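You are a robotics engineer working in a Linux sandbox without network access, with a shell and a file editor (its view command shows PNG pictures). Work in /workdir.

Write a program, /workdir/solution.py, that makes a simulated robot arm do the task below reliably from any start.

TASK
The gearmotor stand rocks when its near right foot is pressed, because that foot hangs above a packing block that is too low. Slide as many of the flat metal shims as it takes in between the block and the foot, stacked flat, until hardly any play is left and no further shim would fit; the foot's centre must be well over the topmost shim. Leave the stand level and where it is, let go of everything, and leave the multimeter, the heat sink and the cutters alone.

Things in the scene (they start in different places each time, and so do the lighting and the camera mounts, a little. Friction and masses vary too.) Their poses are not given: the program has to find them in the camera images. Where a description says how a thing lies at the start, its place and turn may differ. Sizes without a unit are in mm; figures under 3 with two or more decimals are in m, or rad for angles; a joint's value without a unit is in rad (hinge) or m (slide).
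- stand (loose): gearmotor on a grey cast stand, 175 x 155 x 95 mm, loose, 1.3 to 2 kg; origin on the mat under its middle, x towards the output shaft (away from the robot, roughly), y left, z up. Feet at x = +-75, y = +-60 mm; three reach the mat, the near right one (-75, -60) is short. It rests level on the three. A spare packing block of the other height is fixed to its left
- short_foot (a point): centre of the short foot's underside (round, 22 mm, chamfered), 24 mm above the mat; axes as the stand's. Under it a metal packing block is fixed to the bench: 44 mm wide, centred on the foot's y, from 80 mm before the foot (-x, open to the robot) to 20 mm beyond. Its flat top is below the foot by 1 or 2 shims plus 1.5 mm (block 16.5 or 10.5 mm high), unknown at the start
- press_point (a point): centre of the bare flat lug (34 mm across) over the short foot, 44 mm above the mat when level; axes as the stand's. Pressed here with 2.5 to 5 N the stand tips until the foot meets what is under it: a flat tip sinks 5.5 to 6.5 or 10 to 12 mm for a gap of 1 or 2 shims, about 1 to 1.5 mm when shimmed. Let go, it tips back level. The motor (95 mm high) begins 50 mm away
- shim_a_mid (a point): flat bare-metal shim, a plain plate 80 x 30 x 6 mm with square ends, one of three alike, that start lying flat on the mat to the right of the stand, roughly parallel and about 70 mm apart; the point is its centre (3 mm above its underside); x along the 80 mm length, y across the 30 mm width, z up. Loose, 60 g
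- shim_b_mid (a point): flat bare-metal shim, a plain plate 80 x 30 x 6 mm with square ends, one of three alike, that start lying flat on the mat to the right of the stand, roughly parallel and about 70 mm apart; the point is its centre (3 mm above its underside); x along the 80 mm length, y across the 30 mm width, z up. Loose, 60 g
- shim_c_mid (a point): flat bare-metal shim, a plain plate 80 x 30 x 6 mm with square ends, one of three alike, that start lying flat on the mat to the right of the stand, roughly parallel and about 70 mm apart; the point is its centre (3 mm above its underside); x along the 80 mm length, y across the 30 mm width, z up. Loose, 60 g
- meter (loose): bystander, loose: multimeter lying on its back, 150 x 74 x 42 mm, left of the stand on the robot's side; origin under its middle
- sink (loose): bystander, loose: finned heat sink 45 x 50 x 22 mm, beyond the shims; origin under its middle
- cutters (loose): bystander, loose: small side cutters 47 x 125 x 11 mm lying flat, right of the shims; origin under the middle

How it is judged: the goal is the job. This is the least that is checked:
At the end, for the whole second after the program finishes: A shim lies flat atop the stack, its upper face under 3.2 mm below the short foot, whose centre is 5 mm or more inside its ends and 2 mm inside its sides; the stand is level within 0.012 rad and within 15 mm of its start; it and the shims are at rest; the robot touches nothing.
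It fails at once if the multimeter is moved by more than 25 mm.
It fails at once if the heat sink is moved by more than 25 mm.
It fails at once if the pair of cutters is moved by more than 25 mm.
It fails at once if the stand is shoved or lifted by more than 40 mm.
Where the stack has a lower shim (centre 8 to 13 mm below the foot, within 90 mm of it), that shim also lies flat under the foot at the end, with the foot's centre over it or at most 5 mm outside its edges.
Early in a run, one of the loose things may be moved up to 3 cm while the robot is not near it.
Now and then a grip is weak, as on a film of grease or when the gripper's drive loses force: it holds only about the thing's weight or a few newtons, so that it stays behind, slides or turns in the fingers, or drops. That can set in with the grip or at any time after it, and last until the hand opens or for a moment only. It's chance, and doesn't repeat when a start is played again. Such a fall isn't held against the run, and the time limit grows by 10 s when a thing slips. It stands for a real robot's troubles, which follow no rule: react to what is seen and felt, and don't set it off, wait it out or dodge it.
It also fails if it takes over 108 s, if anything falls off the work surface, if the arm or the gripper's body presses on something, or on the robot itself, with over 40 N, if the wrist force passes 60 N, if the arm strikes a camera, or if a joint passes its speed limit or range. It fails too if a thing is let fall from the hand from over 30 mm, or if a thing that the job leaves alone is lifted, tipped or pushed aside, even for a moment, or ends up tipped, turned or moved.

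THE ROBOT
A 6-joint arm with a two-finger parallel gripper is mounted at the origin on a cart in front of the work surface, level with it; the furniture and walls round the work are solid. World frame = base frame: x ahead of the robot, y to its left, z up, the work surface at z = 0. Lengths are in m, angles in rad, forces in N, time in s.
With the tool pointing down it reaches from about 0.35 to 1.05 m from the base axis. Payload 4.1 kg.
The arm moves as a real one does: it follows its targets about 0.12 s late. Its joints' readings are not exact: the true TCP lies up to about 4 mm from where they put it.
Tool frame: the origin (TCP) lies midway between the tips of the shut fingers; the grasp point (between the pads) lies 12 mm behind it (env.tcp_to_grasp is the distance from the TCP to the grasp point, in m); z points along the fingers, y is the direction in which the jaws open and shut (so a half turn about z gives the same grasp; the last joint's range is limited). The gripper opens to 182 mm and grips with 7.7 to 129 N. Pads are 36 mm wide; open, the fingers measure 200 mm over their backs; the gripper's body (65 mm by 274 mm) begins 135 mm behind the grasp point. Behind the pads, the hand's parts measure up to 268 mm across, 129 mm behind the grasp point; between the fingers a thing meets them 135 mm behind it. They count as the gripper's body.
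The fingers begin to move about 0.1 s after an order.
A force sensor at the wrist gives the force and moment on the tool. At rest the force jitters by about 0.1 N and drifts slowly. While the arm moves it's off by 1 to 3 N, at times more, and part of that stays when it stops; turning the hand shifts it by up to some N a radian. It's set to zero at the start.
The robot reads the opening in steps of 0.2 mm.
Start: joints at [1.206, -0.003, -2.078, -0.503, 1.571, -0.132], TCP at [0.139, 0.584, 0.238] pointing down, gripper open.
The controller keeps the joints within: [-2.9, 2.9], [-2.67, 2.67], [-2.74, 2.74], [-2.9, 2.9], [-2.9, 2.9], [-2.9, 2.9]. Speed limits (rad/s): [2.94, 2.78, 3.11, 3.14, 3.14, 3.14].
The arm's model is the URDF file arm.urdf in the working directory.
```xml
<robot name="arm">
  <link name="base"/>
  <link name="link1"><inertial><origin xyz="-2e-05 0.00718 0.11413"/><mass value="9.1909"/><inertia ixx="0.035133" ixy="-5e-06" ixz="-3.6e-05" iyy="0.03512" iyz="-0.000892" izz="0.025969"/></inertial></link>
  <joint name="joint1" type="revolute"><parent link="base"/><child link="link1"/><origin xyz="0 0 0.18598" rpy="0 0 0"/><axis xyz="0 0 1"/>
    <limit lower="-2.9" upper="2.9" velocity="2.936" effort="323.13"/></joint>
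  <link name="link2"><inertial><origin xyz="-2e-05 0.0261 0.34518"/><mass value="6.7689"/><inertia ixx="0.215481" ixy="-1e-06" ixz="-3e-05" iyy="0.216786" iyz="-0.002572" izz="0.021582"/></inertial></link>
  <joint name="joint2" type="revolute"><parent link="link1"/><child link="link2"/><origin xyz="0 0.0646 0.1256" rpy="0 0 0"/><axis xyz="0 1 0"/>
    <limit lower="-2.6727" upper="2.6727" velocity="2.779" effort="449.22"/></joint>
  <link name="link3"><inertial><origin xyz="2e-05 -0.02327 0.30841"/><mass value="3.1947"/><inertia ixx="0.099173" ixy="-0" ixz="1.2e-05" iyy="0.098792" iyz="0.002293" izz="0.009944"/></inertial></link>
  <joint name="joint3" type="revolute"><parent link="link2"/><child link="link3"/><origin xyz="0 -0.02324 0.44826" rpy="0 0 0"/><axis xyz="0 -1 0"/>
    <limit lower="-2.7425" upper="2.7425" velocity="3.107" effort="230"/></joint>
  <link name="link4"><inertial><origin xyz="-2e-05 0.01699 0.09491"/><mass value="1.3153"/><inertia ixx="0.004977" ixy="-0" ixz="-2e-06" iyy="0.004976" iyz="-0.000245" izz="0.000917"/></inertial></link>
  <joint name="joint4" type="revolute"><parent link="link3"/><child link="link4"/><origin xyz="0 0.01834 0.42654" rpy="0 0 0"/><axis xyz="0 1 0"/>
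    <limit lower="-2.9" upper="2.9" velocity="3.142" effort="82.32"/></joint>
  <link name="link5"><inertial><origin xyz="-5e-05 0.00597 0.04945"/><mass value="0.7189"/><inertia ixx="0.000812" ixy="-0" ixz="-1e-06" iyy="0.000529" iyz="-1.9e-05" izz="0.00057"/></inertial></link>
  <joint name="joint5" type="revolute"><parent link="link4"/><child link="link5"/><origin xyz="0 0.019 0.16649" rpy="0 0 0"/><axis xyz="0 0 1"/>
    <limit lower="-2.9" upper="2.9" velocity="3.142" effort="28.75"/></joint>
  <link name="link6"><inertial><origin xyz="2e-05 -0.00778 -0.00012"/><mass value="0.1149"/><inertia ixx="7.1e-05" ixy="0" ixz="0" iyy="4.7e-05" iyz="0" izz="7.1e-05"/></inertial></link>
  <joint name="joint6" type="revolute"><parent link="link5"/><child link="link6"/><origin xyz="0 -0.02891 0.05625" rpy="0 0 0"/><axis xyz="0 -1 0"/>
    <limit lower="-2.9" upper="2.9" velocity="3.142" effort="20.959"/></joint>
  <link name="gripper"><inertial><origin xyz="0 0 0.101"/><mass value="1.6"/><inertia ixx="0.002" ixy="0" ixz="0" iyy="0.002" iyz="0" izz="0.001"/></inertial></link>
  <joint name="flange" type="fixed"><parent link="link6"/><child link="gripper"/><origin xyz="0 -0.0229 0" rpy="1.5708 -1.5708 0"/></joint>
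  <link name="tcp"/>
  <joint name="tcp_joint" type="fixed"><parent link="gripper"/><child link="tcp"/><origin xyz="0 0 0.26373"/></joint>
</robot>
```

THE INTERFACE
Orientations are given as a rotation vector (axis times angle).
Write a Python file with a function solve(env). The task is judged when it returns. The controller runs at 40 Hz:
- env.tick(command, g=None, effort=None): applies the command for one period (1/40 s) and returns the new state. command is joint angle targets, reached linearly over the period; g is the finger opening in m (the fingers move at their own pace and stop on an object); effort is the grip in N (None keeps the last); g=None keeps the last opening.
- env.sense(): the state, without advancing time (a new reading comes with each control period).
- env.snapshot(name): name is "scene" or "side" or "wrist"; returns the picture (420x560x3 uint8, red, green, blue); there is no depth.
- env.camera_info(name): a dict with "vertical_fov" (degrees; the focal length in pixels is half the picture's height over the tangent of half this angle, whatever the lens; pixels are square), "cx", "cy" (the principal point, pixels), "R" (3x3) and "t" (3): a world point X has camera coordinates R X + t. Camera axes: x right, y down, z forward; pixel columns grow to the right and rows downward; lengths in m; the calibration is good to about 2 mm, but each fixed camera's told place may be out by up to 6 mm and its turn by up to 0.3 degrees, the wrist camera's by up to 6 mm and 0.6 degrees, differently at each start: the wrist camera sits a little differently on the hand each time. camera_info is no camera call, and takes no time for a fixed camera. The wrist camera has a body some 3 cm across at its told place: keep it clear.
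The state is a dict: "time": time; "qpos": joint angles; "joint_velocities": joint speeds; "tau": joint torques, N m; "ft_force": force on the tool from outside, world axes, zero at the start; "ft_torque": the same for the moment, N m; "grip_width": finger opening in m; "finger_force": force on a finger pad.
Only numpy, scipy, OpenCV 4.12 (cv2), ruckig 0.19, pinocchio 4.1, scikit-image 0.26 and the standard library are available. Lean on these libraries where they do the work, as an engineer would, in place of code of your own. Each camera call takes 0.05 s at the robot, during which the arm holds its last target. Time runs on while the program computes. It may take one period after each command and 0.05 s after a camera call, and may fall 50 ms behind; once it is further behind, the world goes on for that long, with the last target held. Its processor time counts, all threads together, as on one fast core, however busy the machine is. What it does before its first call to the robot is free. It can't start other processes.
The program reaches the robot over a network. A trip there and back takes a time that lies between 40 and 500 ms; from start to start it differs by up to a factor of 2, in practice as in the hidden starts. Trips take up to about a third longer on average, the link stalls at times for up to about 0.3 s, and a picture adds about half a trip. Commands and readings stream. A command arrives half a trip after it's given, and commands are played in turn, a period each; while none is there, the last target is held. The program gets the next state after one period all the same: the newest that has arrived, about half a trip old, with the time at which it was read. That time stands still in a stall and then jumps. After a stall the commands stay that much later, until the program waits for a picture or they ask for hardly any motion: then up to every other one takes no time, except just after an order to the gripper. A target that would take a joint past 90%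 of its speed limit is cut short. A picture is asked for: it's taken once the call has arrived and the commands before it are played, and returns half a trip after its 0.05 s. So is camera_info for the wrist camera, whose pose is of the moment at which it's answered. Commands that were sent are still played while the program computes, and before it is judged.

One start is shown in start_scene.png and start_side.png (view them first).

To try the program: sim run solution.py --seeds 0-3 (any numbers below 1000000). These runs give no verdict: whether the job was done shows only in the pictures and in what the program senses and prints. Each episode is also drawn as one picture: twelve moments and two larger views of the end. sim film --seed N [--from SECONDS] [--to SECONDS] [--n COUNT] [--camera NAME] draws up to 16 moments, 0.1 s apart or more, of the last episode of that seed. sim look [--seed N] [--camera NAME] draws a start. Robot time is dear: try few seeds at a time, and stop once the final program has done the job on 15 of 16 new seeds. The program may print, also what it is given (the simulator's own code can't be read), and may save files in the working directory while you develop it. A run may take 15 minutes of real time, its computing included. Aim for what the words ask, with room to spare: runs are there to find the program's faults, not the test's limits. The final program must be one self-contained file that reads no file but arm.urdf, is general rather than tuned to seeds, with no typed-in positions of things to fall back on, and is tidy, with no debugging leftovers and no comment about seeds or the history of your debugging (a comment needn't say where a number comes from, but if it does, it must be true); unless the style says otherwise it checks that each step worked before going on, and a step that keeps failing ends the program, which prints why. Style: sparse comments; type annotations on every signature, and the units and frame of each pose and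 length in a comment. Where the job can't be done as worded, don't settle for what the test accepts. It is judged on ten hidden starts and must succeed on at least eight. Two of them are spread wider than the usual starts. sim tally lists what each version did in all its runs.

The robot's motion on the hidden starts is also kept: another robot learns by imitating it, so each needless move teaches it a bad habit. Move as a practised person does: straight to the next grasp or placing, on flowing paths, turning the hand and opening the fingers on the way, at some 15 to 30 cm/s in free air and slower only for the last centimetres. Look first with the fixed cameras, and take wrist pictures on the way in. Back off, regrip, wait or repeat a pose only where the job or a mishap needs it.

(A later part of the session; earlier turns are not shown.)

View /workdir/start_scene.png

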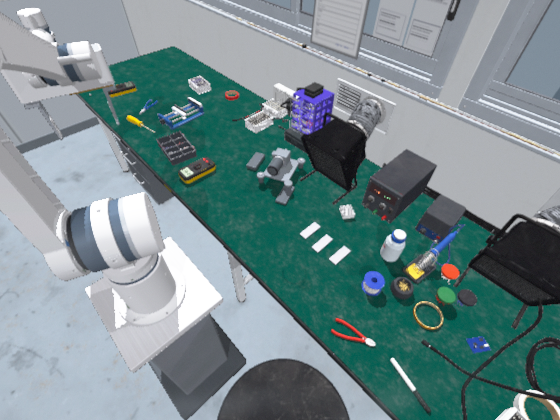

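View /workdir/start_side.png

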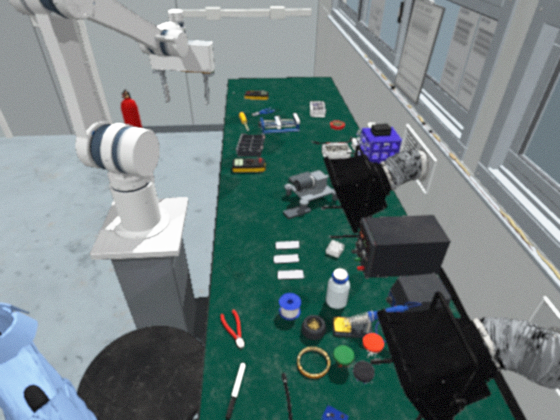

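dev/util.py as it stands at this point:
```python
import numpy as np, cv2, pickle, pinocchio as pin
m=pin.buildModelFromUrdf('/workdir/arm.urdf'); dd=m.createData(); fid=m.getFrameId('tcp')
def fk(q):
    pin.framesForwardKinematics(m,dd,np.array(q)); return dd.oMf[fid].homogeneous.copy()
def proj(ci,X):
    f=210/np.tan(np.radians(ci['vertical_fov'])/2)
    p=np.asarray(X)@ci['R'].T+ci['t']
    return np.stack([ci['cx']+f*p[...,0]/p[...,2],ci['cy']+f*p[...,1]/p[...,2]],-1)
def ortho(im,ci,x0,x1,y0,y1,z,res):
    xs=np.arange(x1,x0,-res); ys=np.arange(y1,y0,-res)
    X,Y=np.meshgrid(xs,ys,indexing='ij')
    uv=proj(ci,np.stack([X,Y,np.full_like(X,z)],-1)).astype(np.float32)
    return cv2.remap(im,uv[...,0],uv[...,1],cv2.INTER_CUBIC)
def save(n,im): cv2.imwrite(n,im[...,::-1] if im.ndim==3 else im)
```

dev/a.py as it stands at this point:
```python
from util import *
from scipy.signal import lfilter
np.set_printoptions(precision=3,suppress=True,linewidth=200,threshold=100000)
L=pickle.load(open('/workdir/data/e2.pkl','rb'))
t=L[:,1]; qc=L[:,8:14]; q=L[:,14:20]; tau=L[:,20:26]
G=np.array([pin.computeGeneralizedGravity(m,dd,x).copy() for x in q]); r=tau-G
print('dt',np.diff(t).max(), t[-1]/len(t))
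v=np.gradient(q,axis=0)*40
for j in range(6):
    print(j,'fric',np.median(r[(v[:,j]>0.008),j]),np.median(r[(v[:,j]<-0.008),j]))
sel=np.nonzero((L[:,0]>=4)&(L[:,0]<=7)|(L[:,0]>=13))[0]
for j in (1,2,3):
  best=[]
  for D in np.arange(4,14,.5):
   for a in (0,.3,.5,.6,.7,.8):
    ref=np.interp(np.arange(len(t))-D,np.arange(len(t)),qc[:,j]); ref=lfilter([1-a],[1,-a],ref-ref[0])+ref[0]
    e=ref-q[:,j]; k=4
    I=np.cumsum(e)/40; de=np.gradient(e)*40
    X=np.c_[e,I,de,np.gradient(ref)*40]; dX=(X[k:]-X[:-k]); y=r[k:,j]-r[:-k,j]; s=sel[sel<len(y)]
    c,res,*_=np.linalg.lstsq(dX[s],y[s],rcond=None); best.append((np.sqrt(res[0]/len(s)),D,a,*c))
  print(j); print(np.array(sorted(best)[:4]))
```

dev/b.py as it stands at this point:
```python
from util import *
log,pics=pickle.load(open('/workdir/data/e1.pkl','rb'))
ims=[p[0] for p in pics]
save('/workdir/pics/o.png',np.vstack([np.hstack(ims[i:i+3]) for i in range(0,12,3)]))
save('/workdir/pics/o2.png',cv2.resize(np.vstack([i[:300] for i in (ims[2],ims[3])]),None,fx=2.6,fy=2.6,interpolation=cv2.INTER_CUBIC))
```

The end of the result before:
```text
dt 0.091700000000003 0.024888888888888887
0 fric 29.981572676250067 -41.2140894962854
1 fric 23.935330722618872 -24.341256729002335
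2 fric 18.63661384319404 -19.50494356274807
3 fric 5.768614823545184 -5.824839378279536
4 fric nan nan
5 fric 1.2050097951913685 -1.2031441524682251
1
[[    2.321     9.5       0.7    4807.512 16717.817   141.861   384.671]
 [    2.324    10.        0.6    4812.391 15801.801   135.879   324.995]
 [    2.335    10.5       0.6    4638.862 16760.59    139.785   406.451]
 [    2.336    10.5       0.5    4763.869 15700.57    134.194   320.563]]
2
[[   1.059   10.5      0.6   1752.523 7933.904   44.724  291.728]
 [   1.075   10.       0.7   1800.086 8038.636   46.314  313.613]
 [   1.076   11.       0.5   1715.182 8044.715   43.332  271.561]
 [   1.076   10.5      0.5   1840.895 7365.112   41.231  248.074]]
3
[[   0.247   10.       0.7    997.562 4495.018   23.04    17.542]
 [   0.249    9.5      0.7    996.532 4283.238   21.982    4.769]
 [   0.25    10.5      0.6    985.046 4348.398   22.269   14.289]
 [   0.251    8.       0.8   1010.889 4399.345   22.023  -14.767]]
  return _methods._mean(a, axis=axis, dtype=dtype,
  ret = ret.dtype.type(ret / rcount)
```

```bash
cd /workdir/dev; cat > a.py <<'E'
from util import *
log,pics=pickle.load(open('/workdir/data/e1.pkl','rb'))
def o(im,ci,foot,yaw,z,res=0.0005):
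    xs=np.arange(.19,-.1,-res); ys=np.arange(.2,-.05,-res); X,Y=np.meshgrid(xs,ys,indexing='ij')
    c,s=np.cos(yaw),np.sin(yaw)
    uv=proj(ci,np.stack([foot[0]+c*X-s*Y,foot[1]+s*X+c*Y,np.full_like(X,z)],-1)).astype(np.float32)
    r=cv2.remap(im,uv[...,0],uv[...,1],cv2.INTER_CUBIC)
    for x in range(-100,190,10):
        for y in range(-50,200,10): cv2.circle(r,(int((200-y)*2),int((190-x)*2)),2 if x==0 or y==0 else 1,(255,0,0),-1)
    return r
def back(ci,u,v,z):
    f=210/np.tan(np.radians(26)); d=ci['R'].T@[(u-ci['cx'])/f,(v-ci['cy'])/f,1]; c=-ci['R'].T@ci['t']; return c+d*(z-c[2])/d[2]
a=back(pics[2][1],682/2.6-.3,512/2.6-.3,.046); b=back(pics[2][1],357/2.6-.3,79/2.6-.3,.046); print(a,b,np.linalg.norm(a-b)); yaw=np.arctan2(*(b-a)[1::-1]); print(yaw)
ims=[o(*pics[k][:2],a,yaw,.044) for k in (1,2,3,9)]
F=[]
for i in (0,5,10,11):
    d=pickle.load(open(f'/workdir/data/g{i}.pkl','rb')); im=d['side' if i%2 else 'scene'][0].astype(np.float32)
    F.append(np.repeat(np.clip((im[...,0]+3)/(im[...,1]+3)*200,0,255).astype(np.uint8)[60:360,30:530,None],3,2))
G=[]
for k in (2,3,5,9):
    im=pics[k][0].astype(np.float32); G.append(np.repeat(np.clip((im[...,0]+3)/(im[...,1]+3)*200,0,255).astype(np.uint8)[:300,30:530,None],3,2))
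save('/workdir/pics/o.png',np.vstack([np.hstack(ims)[:,:2000],np.hstack(F),np.hstack(G)]))
E
python a.py
```

View /workdir/pics/o.png

```text
[0.54365385 0.19573303 0.046     ] [0.67183788 0.2728088  0.046     ] 0.14957212005522433
0.5413674732770911
```

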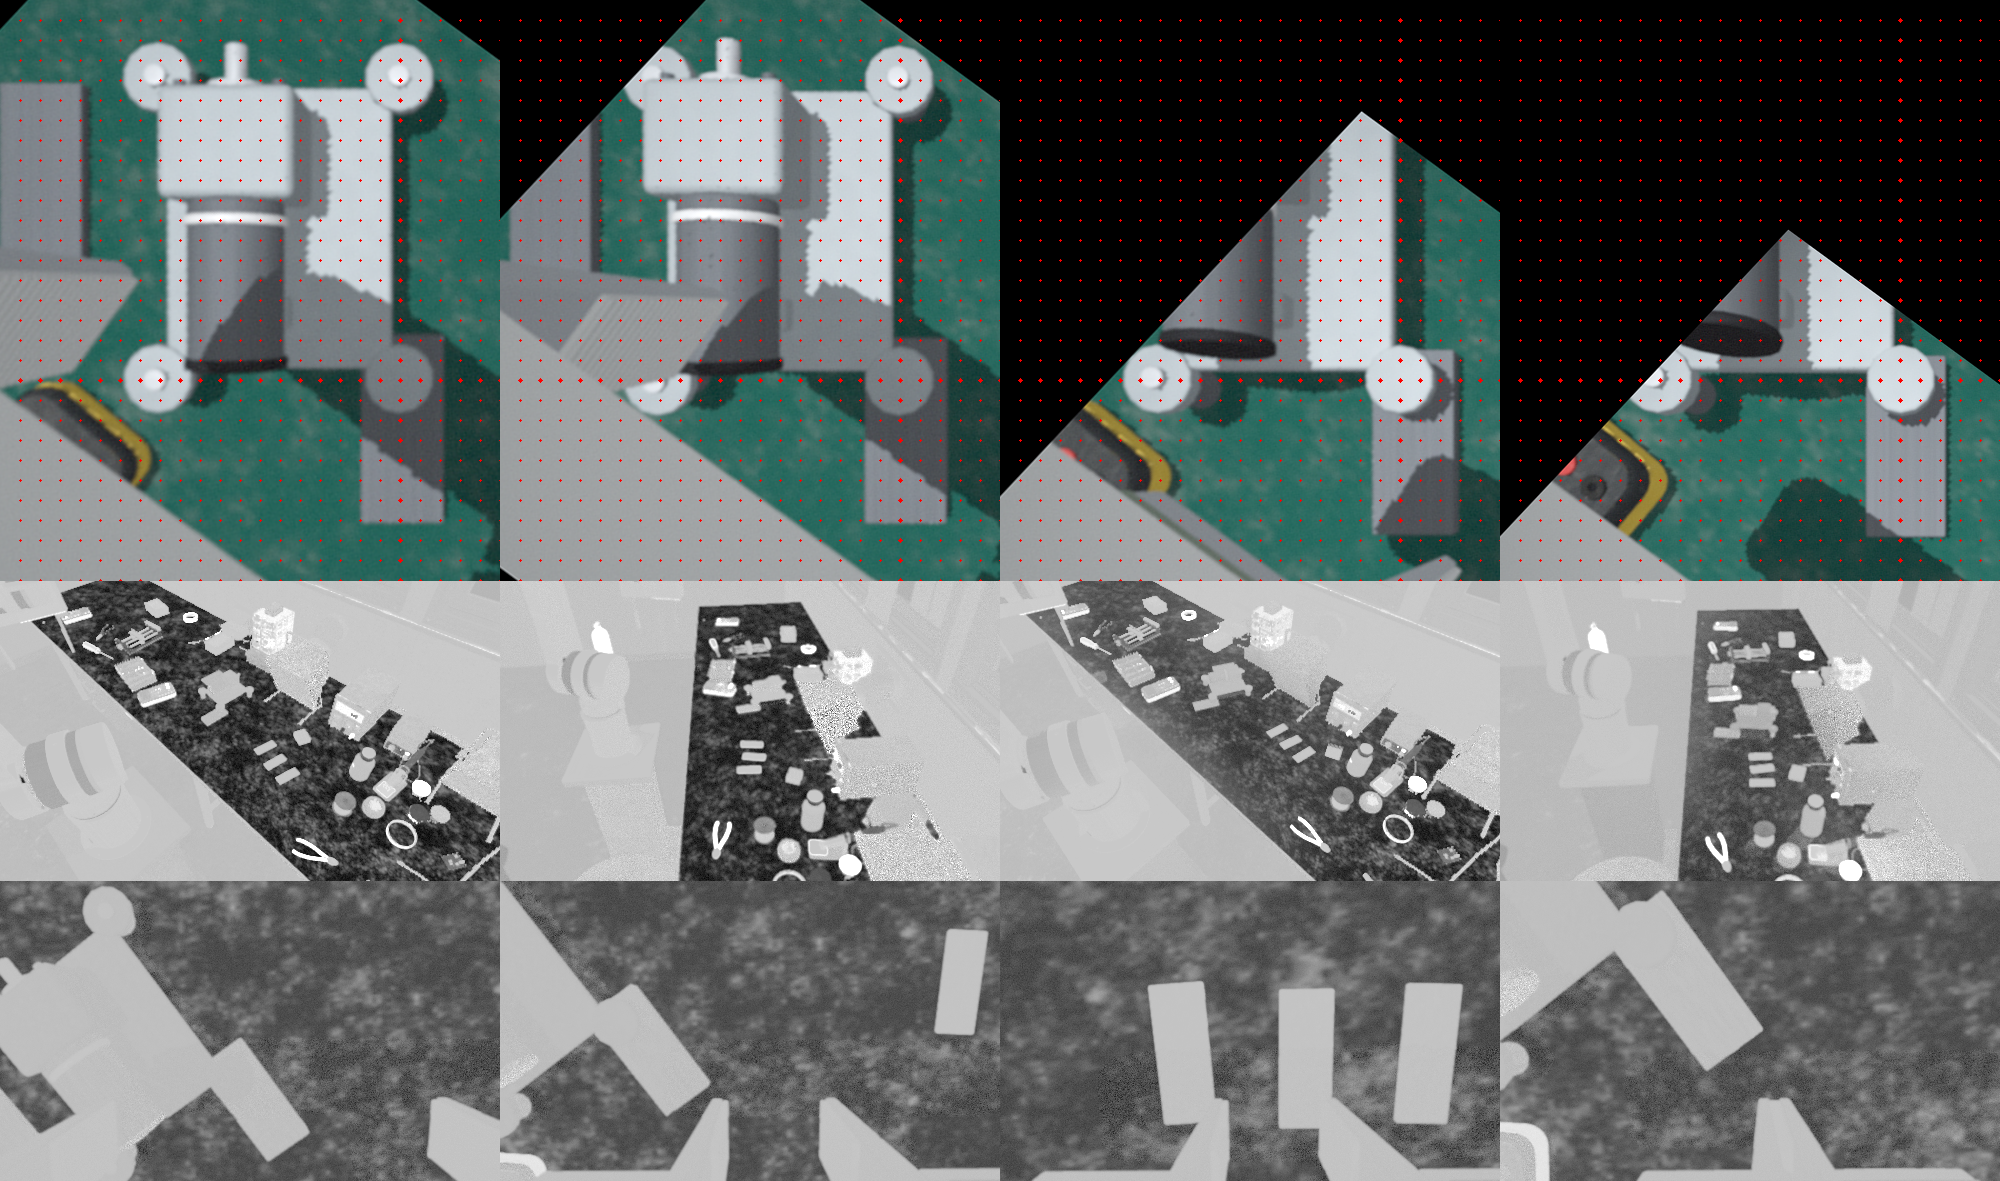

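```bash
cd /workdir; cat > solution.py <<'E'
"""Shim the short foot of the gearmotor stand.

Lengths are in m, angles in rad, forces in N, times in s.
Hand pose: [x, y, z, yaw, lean], world frame. x, y are the TCP's, z is the fingertips' lowest
    corner's, and lean tips the wrist forwards about the jaws' axis.
Place: [x, y, yaw] of a shim's centre or of the short foot, world frame.
Foot frame: origin on the mat under the short foot, axes as the stand's.
"""
from __future__ import annotations

from collections import deque
from dataclasses import dataclass
from typing import Any, Callable, Sequence

import cv2
import numpy as np
import pinocchio as pin
from scipy.optimize import minimize
from scipy.spatial.transform import Rotation

Array = np.ndarray
Leg = tuple[Array, float]  # hand pose to go to, speed in m/s

DT = 1 / 40
SHIM_LENGTH, SHIM_WIDTH, SHIM_THICKNESS = 0.080, 0.030, 0.006
BLOCK_NEAR, BLOCK_FAR, BLOCK_SIDE = -0.080, 0.020, 0.022  # foot frame
BLOCK_HEIGHTS = np.array([0.0105, 0.0165])  # above the mat
FOOT_HEIGHT, FOOT_RADIUS = 0.024, 0.011
LUG_HEIGHT, LUG_RADIUS = 0.044, 0.017
PAD_HALF, FINGER_THICKNESS = 0.018, 0.009  # along tool x and tool y

REACH = 0.055  # from the TCP to a held shim's front end
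LOOK_OPENING, GRASP_OPENING, GRIP_FORCE = 0.058, 0.046, 80.0
HOVER_HEIGHT, CARRY_HEIGHT = 0.055, 0.028  # fingertips above the mat
ASIDE, LANDING = (-0.025, -0.062), -0.023  # held shim's front end, foot frame: (x, y) and x
TOP_DEPTH, LOWER_DEPTH = 0.018, 0.014  # x of a seated shim's front end, foot frame
FLOAT = 0.0007  # a shim slides this far above the stack: about half the play
MAX_MISHAPS = 5


class Mishap(Exception):
    """A step went wrong in a way that another try may mend."""


class GiveUp(Exception):
    """The job cannot go on."""


def wrap(angle: float, period: float = 2 * np.pi) -> float:
    return (angle + period / 2) % period - period / 2


def shifted(place: Array, x: float, y: float = 0.0) -> Array:
    """The place moved by x, y along its own axes."""
    c, s = np.cos(place[2]), np.sin(place[2])
    return place[:3] + [c * x - s * y, s * x + c * y, 0.0]


def relative(place: Array, frame: Array) -> Array:
    """The place as [x, y, yaw] in the frame of another place."""
    return shifted(np.array([0.0, 0.0, -frame[2]]), *(place[:2] - frame[:2])) + [0.0, 0.0, place[2]]


def hand(place: Array, z: float, lean: float) -> Array:
    return np.array([place[0], place[1], z, place[2], lean])


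# ---------------------------------------------------------------- motion

class Arm:
    """Smooth Cartesian moves, guarded by the wrist force."""

    # Twice the dry friction of joints 2 to 4 would stall them for half a second at each reversal.
    # A target offset of friction / stiffness that fades with the servo's integrator makes up for it.
    FRICTION_OFFSET = 0.8 * np.array([0.0, 0.0050, 0.0105, 0.0058, 0.0, 0.0])
    FRICTION_FADE = np.exp(-DT / 0.23)
    JOINT_RANGE = np.array([2.9, 2.67, 2.74, 2.9, 2.9, 2.9]) - 0.005
    CONTACT_STIFFNESS = 45e3  # N/m

    def __init__(self, env: Any) -> None:
        self.env = env
        self.model = pin.buildModelFromUrdf("arm.urdf")
        self.data = self.model.createData()
        self.tcp = self.model.getFrameId("tcp")
        self.state = env.sense()
        self.q = np.array(self.state["qpos"])
        start = self.forward(self.q)
        self.pose = np.array([*start[:3, 3], np.arctan2(start[1, 0], start[0, 0]), 0.0])
        self.friction, self.offset = np.zeros(6), np.zeros(6)
        self.forces: deque[Array] = deque([self.state["ft_force"]], maxlen=20)
        self.stale_ticks = 0
        self.opening: float | None = None
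        self.effort = GRIP_FORCE
        self.holding = False
        self.creep = 0.003  # m/s, speed of feeling for a surface

    def forward(self, q: Array) -> Array:
        """Tool frame in the world, 4x4."""
        pin.framesForwardKinematics(self.model, self.data, q)
        return self.data.oMf[self.tcp].homogeneous.copy()

    def inverse(self, pose: Array) -> Array:
        position = pose[:3] + [0.0, 0.0, PAD_HALF * np.sin(pose[4])]
        rotation = Rotation.from_euler("ZYX", [pose[3], pose[4], np.pi]).as_matrix()
        q = self.q.copy()
        for _ in range(40):
            now = self.forward(q)
            error = np.r_[position - now[:3, 3], pin.log3(rotation @ now[:3, :3].T)]
            if np.abs(error).max() < 1e-6:
                return q
            step = np.linalg.solve(pin.computeFrameJacobian(
                self.model, self.data, q, self.tcp, pin.LOCAL_WORLD_ALIGNED), error)
            q += step / max(1.0, np.abs(step).max() / 0.2)
        raise GiveUp(f"the hand pose {pose.round(3)} is out of reach")

    def lean_for(self, *places: Array) -> float:
        """The least lean that keeps the elbow within its range with the hand low at these places."""
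        for lean in np.arange(0.0, 0.36, 0.02):
            if all(self.inverse(hand(p, 0.005, lean))[2] > 0.025 - self.JOINT_RANGE[2] for p in places):
                break
        return float(lean)

    def height(self) -> float:
        """World z of the fingertips, as the joints read."""
        tool = self.forward(self.state["qpos"])
        return tool[2, 3] - PAD_HALF * abs(tool[2, 0])

    def felt(self) -> Array:
        """How the wrist force has changed within the last half second, world axes."""
        return self.forces[-1] - np.median(self.forces, axis=0)

    def tick(self, pose: Array) -> None:
        q = self.inverse(pose)
        friction = np.clip(self.friction + (q - self.q) / 0.0006, -1.0, 1.0)
        self.offset = self.offset * self.FRICTION_FADE + self.FRICTION_OFFSET * (friction - self.friction)
        self.pose, self.q, self.friction = pose, q, friction
        last_time = self.state["time"]
        self.state = self.env.tick(np.clip(q + self.offset, -self.JOINT_RANGE, self.JOINT_RANGE),
                                   self.opening, self.effort)
        self.stale_ticks = self.stale_ticks + 1 if self.state["time"] == last_time else 0
        self.forces.append(self.state["ft_force"])

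    def wait(self, seconds: float, until: Callable[[], bool] = lambda: False) -> bool:
        for _ in range(round(seconds / DT)):
            self.tick(self.pose)
            if until():
                return True
        return False

    def plan(self, legs: Sequence[Leg], blend: float) -> Array:
        """Hand poses, one a period. Long legs arc round the base; corners are rounded over `blend` s."""
        poses, times = [self.pose], [0.0]
        for goal, speed in legs:
            start = poses[-1]
            span = np.linalg.norm(goal[:2] - start[:2])
            steps = np.linspace(start, goal, 13 if span > 0.12 else 2)
            a, b = complex(*start[:2]), complex(*goal[:2])
            arc = a * (b / a) ** np.linspace(0.0, 1.0, len(steps))
            steps[:, 0], steps[:, 1] = arc.real, arc.imag
            for step in steps[1:]:
                change = step - poses[-1]
                times.append(times[-1] + max(np.linalg.norm(change[:3]) / speed,
                                             np.abs(change[3:]).max() / 1.0, 1e-6))
                poses.append(step)
        window = np.hanning(round(blend / DT) + 2)[1:-1]
        clock = np.arange(2 - len(window), np.ceil(times[-1] / DT) + len(window)) * DT
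        return np.column_stack([np.convolve(np.interp(clock, times, column), window / window.sum(), "valid")
                                for column in np.array(poses).T])

    def move(self, *legs: Leg, blend: float = 0.4, until: Callable[[], bool] | None = None) -> bool:
        """Follows the legs; True if `until` cut them short."""
        for pose in self.plan(legs, blend):
            self.tick(pose)
            while until and self.stale_ticks > 2 and self.pose[2] < CARRY_HEIGHT:
                self.tick(pose)
            if self.holding and self.state["grip_width"] < SHIM_WIDTH - 0.004:
                self.holding = False
                raise Mishap("the shim slipped out of the fingers")
            if until and until():
                return True
        return False

    def touch_down(self, *legs: Leg) -> float | None:
        """Follows the legs until something is met from above: world z of the fingertips there."""
        if not self.move(*legs, until=lambda: self.felt()[2] > 3.5):
            return None
        return self.height() + self.felt()[2] / self.CONTACT_STIFFNESS

    def at(self, z: float) -> Array:
        """The present hand pose at another world z."""
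        return np.r_[self.pose[:2], z, self.pose[3:]]

    def grip(self) -> float:
        """Closes on a shim: world z of the fingertips as they take it."""
        self.opening, self.effort = 0.0, GRIP_FORCE
        self.wait(1.5, lambda: self.state["grip_width"] < SHIM_WIDTH + 0.002)
        z = self.height()
        firm = self.wait(0.4, lambda: self.state["finger_force"] > 0.4 * GRIP_FORCE)
        if not firm or abs(self.state["grip_width"] - SHIM_WIDTH) > 0.002:
            self.release()
            raise Mishap("the fingers got no firm hold of the shim")
        self.holding = True
        return z

    def release(self) -> None:
        self.holding, self.opening = False, GRASP_OPENING
        self.wait(1.0, lambda: self.state["grip_width"] > SHIM_WIDTH + 0.003)


# ---------------------------------------------------------------- vision

@dataclass
class Outline:
    """Points on the edges of a thing's flat tops, in its own frame."""
    points: Array  # n x 3
    normals: Array  # n x 3, outward
    bottoms: Array  # n, z of the lower edge of the face under each point

    def __add__(self, other: Outline) -> Outline:
        return Outline(np.r_[self.points, other.points], np.r_[self.normals, other.normals],
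                       np.r_[self.bottoms, other.bottoms])


def edges(corners: Sequence[Sequence[float]], top: float, bottom: float, spacing: float) -> Outline:
    """Outline along a chain of (x, y) corners that runs anticlockwise round the thing."""
    points, normals = [], []
    for a, b in zip(np.array(corners[:-1]), np.array(corners[1:])):
        length = np.linalg.norm(b - a)
        count = max(1, round(length / spacing))
        points += [[*(a + (b - a) * (i + 0.5) / count), top] for i in range(count)]
        normals += [[(b - a)[1] / length, (a - b)[0] / length, 0.0]] * count
    return Outline(np.array(points), np.array(normals), np.full(len(points), bottom))


def box(near: float, far: float, side: float) -> list[tuple[float, float]]:
    return [(near, -side), (far, -side), (far, side), (near, side), (near, -side)]


def shim_outline(spacing: float, bottom: float = 0.0) -> Outline:
    return edges(box(-SHIM_LENGTH / 2, SHIM_LENGTH / 2, SHIM_WIDTH / 2), bottom + SHIM_THICKNESS, bottom, spacing)


def block_outline(spacing: float) -> Outline:
    """The block's edges that the stand does not hide, foot frame."""
    return edges([(-0.022, BLOCK_SIDE), (BLOCK_NEAR, BLOCK_SIDE), (BLOCK_NEAR, -BLOCK_SIDE),
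                  (BLOCK_FAR, -BLOCK_SIDE), (BLOCK_FAR, -0.004)], BLOCK_HEIGHTS.mean(), 0.0, spacing)


def stand_outline() -> Outline:
    """The block, the base plate's near and right edges and two lugs, foot frame."""
    outline = block_outline(0.012)
    for chain in ([(0.005, 0.100), (0.005, 0.025)], [(0.030, 0.004), (0.125, 0.004)]):
        outline += edges(chain, LUG_HEIGHT - 0.002, 0.030, 0.012)
    for x, y, first, last in ((0.150, 0.0, -0.5, 1.2), (0.0, 0.120, 1.2, 3.4)):
        turn = np.linspace(first, last, 5)
        outline += edges(np.c_[x + LUG_RADIUS * np.cos(turn), y + LUG_RADIUS * np.sin(turn)],
                         LUG_HEIGHT, 0.030, 0.012)
    return outline


def placed(points: Array, place: Array, pitch: float = 0.0) -> Array:
    """World coordinates of points given in the frame of a place, pitched about its y axis."""
    return points @ pin.rpy.rpyToMatrix(0.0, pitch, place[2]).T + [place[0], place[1], 0.0]


class View:
    """A picture with its camera. Its feature maps are NaN where they tell nothing."""

    def __init__(self, image: Array, info: dict, camera: Array) -> None:
        self.focal = image.shape[0] / 2 / np.tan(np.radians(info["vertical_fov"]) / 2)
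        self.centre = np.array([info["cx"], info["cy"]])
        self.camera = camera  # camera frame in the world, 4x4
        red, green, _ = cv2.split(cv2.GaussianBlur(image.astype(np.float32), (0, 0), 0.7) + 3.0)
        self.metal = np.clip((red / green - 0.62) / 0.22, 0.0, 1.0)  # 0 on the green mat, lit or shaded
        self.chroma = (red - green) / 100  # linear in the colours, so its edges are unbiased
        self.light = np.log(green) / 0.25

    def project(self, points: Array) -> Array:
        local = (points - self.camera[:3, 3]) @ self.camera[:3, :3]
        return (self.centre + self.focal * local[..., :2] / local[..., 2:]).astype(np.float32)

    def sample(self, feature: Array, points: Array) -> Array:
        """The feature at an m x n x 3 array of world points."""
        return cv2.remap(feature, self.project(points), None, cv2.INTER_LINEAR, borderValue=np.nan)

    def hide(self, points: Array, *features: Array) -> None:
        """Blanks the convex hull of world points."""
        for feature in features:
            cv2.fillConvexPoly(feature, cv2.convexHull(self.project(points).round().astype(np.int32)), np.nan)

    def silhouette(self, outline: Outline, place: Array) -> Array:
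        """The outline's points, taken to the lower edge where this camera sees a side face."""
        eye = relative(np.r_[self.camera[:2, 3], 0.0], place)
        facing = ((eye - outline.points) * outline.normals).sum(axis=1) > 0
        return np.c_[outline.points[:, :2], np.where(facing, outline.bottoms, outline.points[:, 2])]

    def contrast(self, feature: Array, points: Array, normals: Array, offsets: Sequence[float]) -> Array:
        """For each world point, how far the feature is higher inside the edge than outside, -1 to 1."""
        across = np.array(offsets)[:, None, None] * normals
        step = self.sample(feature, points - across) - self.sample(feature, points + across)
        return np.where(np.isnan(step), 0.0, np.clip(step, -1.0, 1.0)).mean(axis=0)


def maximise(score: Callable[[Array], float], start: Array, steps: Sequence[float]) -> Array:
    size = len(steps)
    best = minimize(lambda u: -score(start + u * steps), np.zeros(size), method="Nelder-Mead", options={
        "initial_simplex": np.r_[np.zeros((1, size)), np.eye(size)], "xatol": 0.04, "fatol": 1.0, "maxfev": 200})
    return start + best.x * steps


def search(view: View, feature: Array, outline: Outline, around: Array, half: tuple[float, float],
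           turns: Array, cell: float) -> Array:
    """Mean edge contrast of the outline, [turn, x, y], on a grid in the frame of the place `around`."""
    margin = int(np.abs(outline.points[:, :2]).max() * 1.45 / cell) + 3
    rows, columns = (2 * round(h / cell) + 1 for h in half)
    x, y = np.meshgrid(*((np.arange(n + 2 * margin) - n // 2 - margin) * cell for n in (rows, columns)), indexing="ij")
    layers = {z: view.sample(feature, placed(np.dstack([x, y, np.full_like(x, z)]), around))
              for z in set(outline.points[:, 2])}
    scores = np.zeros((len(turns), rows, columns), np.float32)
    for score, turn in zip(scores, turns):
        sides = [np.round(placed(outline.points + k * cell * outline.normals, np.array([0.0, 0.0, turn]))[:, :2]
                          / cell).astype(int) + margin for k in (-1.3, 1.3)]
        for z, (i, j), (k, m) in zip(outline.points[:, 2], *sides):
            step = layers[z][i:i + rows, j:j + columns] - layers[z][k:k + rows, m:m + columns]
            score += cv2.patchNaNs(np.clip(step, -1.0, 1.0), 0.0)
    return scores / len(outline.points)


def peaks(scores: Array, around: Array, turns: Array, cell: float, least: float, count: int) -> list[Array]:
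    """The best separate places of a search."""
    best, found = scores.max(axis=0), []
    while len(found) < count and best.max() > least:
        i, j = np.unravel_index(best.argmax(), best.shape)
        found.append(shifted(around, (i - best.shape[0] // 2) * cell, (j - best.shape[1] // 2) * cell)
                     + [0.0, 0.0, turns[scores[:, i, j].argmax()]])
        cv2.circle(best, (int(j), int(i)), round(0.028 / cell), 0.0, -1)
    return found


def refine(view: View, feature: Array, outline: Outline, place: Array, size: float) -> Array:
    """The place, within about `size`, at which the outline fits best."""
    points = view.silhouette(outline, place)
    return maximise(lambda p: view.contrast(feature, placed(points, p), placed(outline.normals, p * [0, 0, 1]),
                                            size * np.array([0.25, 0.6, 1.0, 1.4])).mean(),
                    place, [size / 2, size / 2, size * 10])


def gauge(view: View, outline: Outline, place: Array) -> tuple[Array, float, float]:
    """Fine fit against the mat: the place, how much higher the top is than drawn, and the share that fits."""
    points = view.silhouette(outline, place)
    raised = np.outer(points[:, 2] > 0, [0.0, 0.0, 1.0])

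    def fit(p: Array, feature: Array, offsets: Sequence[float]) -> float:
        return view.contrast(feature, placed(points + p[3] * raised, p),
                             placed(outline.normals, p[:3] * [0, 0, 1]), offsets).mean()

    best = maximise(lambda p: fit(p, view.chroma, [0.0005, 0.0012]), np.r_[place, 0.0], [0.0005, 0.0005, 0.01, 0.003])
    return best[:3], best[3], fit(best, view.metal, [0.002])


class Eyes:
    """The three cameras, and what they find."""

    def __init__(self, env: Any, arm: Arm) -> None:
        self.env, self.arm = env, arm
        before = env.sense()["time"]
        self.info = env.camera_info("wrist")
        self.trip = env.sense()["time"] - before
        self.told = np.linalg.inv(arm.forward(arm.q)) @ self.camera_frame(self.info)  # tool frame
        self.shift, self.shift_quality = np.zeros(3), 0.4  # correction of the camera's place, tool frame
        self.mat_level = 0.0  # world z at which the wrist camera sees the mat

    @staticmethod
    def camera_frame(info: dict) -> Array:
        return np.linalg.inv(np.r_[np.c_[info["R"], info["t"]], [[0.0, 0.0, 0.0, 1.0]]])

    def fixed(self) -> list[View]:
        infos = {name: self.env.camera_info(name) for name in ("scene", "side")}
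        return [View(self.env.snapshot(name), info, self.camera_frame(info)) for name, info in infos.items()]

    def wrist(self) -> View:
        """A wrist picture without the hand, in a world whose z is 0 on the mat as seen."""
        self.arm.wait(0.075)
        view = View(self.env.snapshot("wrist"), self.info, self.told.copy())
        state = self.arm.state = self.env.sense()
        half = state["grip_width"] / 2
        if half > GRASP_OPENING / 2:
            self.calibrate(view, half)
        view.camera[:3, 3] += self.shift
        for side in (-1, 1):
            view.hide(np.array([[x, side * (half + y), z] for x in (-0.020, 0.020) for y, z in
                                ((-0.002, 0.0), (0.011, 0.0), (-0.002, -0.13), (0.017, -0.13))]),
                      view.metal, view.chroma, view.light)
        for feature in (view.metal, view.chroma, view.light):
            feature[275:] = np.nan  # the gripper's body
        view.camera = self.arm.forward(state["qpos"]) @ view.camera
        view.camera[2, 3] -= self.mat_level
        return view

    def calibrate(self, view: View, half: float) -> None:
        """Corrects the wrist camera's place from where it sees the open fingertips against the mat."""
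        tips = (edges([(PAD_HALF, half + 0.004), (PAD_HALF, half + 0.008)], 0.0, 0.0, 0.0005)
                + edges([(-0.014, half), (0.014, half)], 0.0, 0.0, 0.0035))
        points, normals = (np.r_[v, v * [1, -1, 1]] for v in (tips.points, tips.normals))
        grid = np.mgrid[-0.011:0.0111:0.001, -0.011:0.0111:0.001, 0:1].reshape(3, -1).T
        scores = view.contrast(view.metal, (points - grid[:, None]).reshape(-1, 3), np.tile(normals, (len(grid), 1)),
                               [0.0007, 0.0018]).reshape(len(grid), -1).mean(axis=1)
        if scores.max() > self.shift_quality:
            self.shift, self.shift_quality = grid[scores.argmax()], scores.max()


def survey(views: Sequence[View], outline: Outline, turns: Array, least: float, count: int) -> list[Array]:
    """Places of a thing anywhere in the arm's reach on the bench, from the fixed cameras."""
    around, half, cell = np.array([0.58, 0.0, 0.0]), (0.28, 0.48), 0.005
    scores = np.mean([search(view, view.metal, outline, around, half, turns, cell) for view in views], axis=0)
    return [np.mean([refine(view, view.metal, outline, place, 0.006) for view in views], axis=0)
            for place in peaks(scores, around, turns, cell, least, count)]
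E
cat > dev/t1.py <<'E'
import sys,time; sys.path.insert(0,'/workdir')
from util import *
from solution import *
np.set_printoptions(precision=3,suppress=True,linewidth=200)
ims=[]
class E:
    def sense(s): return d['s']
import os; os.chdir('/workdir')
for i in range(12):
    d=pickle.load(open(f'/workdir/data/g{i}.pkl','rb')); t=time.process_time()
    V=[View(d[c][0],d[c][1],Eyes.camera_frame(d[c][1])) for c in ('scene','side')]
    st=survey(V,stand_outline(),np.arange(-1.05,1.06,0.1),0.3,1); t1=time.process_time()
    sh=survey(V,shim_outline(0.01),np.arange(-1.5,1.6,0.15),0.6,3); t2=time.process_time()
    ar=np.array([0.58,0,0])
    out=[]
    for o,tu,n in ((stand_outline(),np.arange(-1.05,1.06,0.1),4),(shim_outline(0.01),np.arange(-1.5,1.6,0.15),5)):
        sc=np.mean([search(v,v.metal,o,ar,(.28,.48),tu,.005) for v in V],0).max(0); r=[]
        for k in range(n):
            a,b=np.unravel_index(sc.argmax(),sc.shape); r.append(sc.max()); cv2.circle(sc,(int(b),int(a)),6,0,-1)
        out.append(np.array(r))
    arm=Arm(E()); f=st[0]
    print(i,f,*out,'%.2f %.2f'%(t1-t,t2-t1),'lean',arm.lean_for(shifted(f,-.08)),arm.lean_for(shifted(f,-.08,-.062)),[arm.lean_for(shifted(s,-.015)) for s in sh], (refine(V[0],V[0].metal,stand_outline(),f,.006)-f))
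    im=ortho(*d['scene'],0.3,0.9,-0.5,0.6,0.01,0.0018)
    for o,p in [(stand_outline(),f)]+[(shim_outline(0.01),s) for s in sh]:
        for P in placed(o.points,p): cv2.circle(im,(int((0.6-P[1])/.0018),int((0.9-P[0])/.0018)),1,(255,0,0),-1)
    ims.append(im)
save('/workdir/pics/o3.png',np.vstack([np.hstack(ims[i:i+3]) for i in range(0,12,3)]))
E
cd dev; OMP_NUM_THREADS=1 OPENBLAS_NUM_THREADS=1 python t1.py
```

View /workdir/pics/o3.png

```text
0 [ 0.53   0.121 -0.098] [0.594 0.306 0.281 0.281] [0.769 0.75  0.731 0.525 0.524] 0.14 0.07 lean 0.0 0.0 [0.0, 0.0, 0.0] [0.001 0.003 0.005]
1 [0.548 0.203 0.531] [0.697 0.35  0.315 0.314] [0.725 0.694 0.693 0.63  0.46 ] 0.12 0.07 lean 0.0 0.0 [0.0, 0.0, 0.0] [ 0.003 -0.001  0.006]
2 [ 0.491  0.151 -0.415] [0.73  0.319 0.301 0.3  ] [0.668 0.668 0.667 0.448 0.447] 0.15 0.09 lean 0.0 0.04 [0.0, 0.0, 0.0] [-0.002 -0.002 -0.006]
3 [0.636 0.075 0.189] [0.519 0.317 0.29  0.258] [0.711 0.695 0.687 0.49  0.436] 0.15 0.09 lean 0.0 0.0 [0.0, 0.0, 0.0] [-0.001  0.003  0.014]
4 [0.549 0.246 0.239] [0.684 0.299 0.276 0.274] [0.763 0.753 0.735 0.481 0.468] 0.14 0.08 lean 0.0 0.0 [0.0, 0.0, 0.0] [-0.     0.001  0.009]
5 [0.55  0.229 0.151] [0.739 0.343 0.336 0.336] [0.715 0.7   0.688 0.517 0.473] 0.17 0.09 lean 0.0 0.0 [0.0, 0.0, 0.0] [ 0.002 -0.005  0.008]
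6 [ 0.446  0.166 -0.28 ] [0.742 0.318 0.302 0.287] [0.798 0.773 0.742 0.594 0.505] 0.09 0.05 lean 0.02 0.16 [0.04, 0.0, 0.0] [ 0.001 -0.001 -0.005]
7 [ 0.446  0.148 -0.275] [0.64  0.358 0.339 0.284] [0.695 0.679 0.628 0.513 0.494] 0.08 0.06 lean 0.06 0.16 [0.0, 0.0, 0.0] [-0.    -0.001  0.002]
8 [0.48  0.156 0.026] [0.556 0.28  0.265 0.263] [0.696 0.69  0.671 0.489 0.446] 0.12 0.05 lean 0.0 0.04 [0.0, 0.0, 0.0] [0.003 0.004 0.009]
9 [0.586 0.172 0.463] [0.7   0.304 0.297 0.292] [0.771 0.746 0.746 0.46  0.45 ] 0.09 0.05 lean 0.0 0.0 [0.0, 0.0, 0.0] [ 0.004 -0.     0.002]
10 [ 0.537  0.178 -0.446] [0.69  0.362 0.343 0.327] [0.727 0.68  0.666 0.556 0.452] 0.09 0.05 lean 0.0 0.0 [0.0, 0.0, 0.0] [ 0.004 -0.002 -0.009]
11 [ 0.457  0.074 -0.152] [0.696 0.311 0.303 0.28 ] [0.672 0.644 0.637 0.513 0.462] 0.09 0.06 lean 0.1 0.16 [0.0, 0.0, 0.0] [-0.002 -0.005 -0.012]
```

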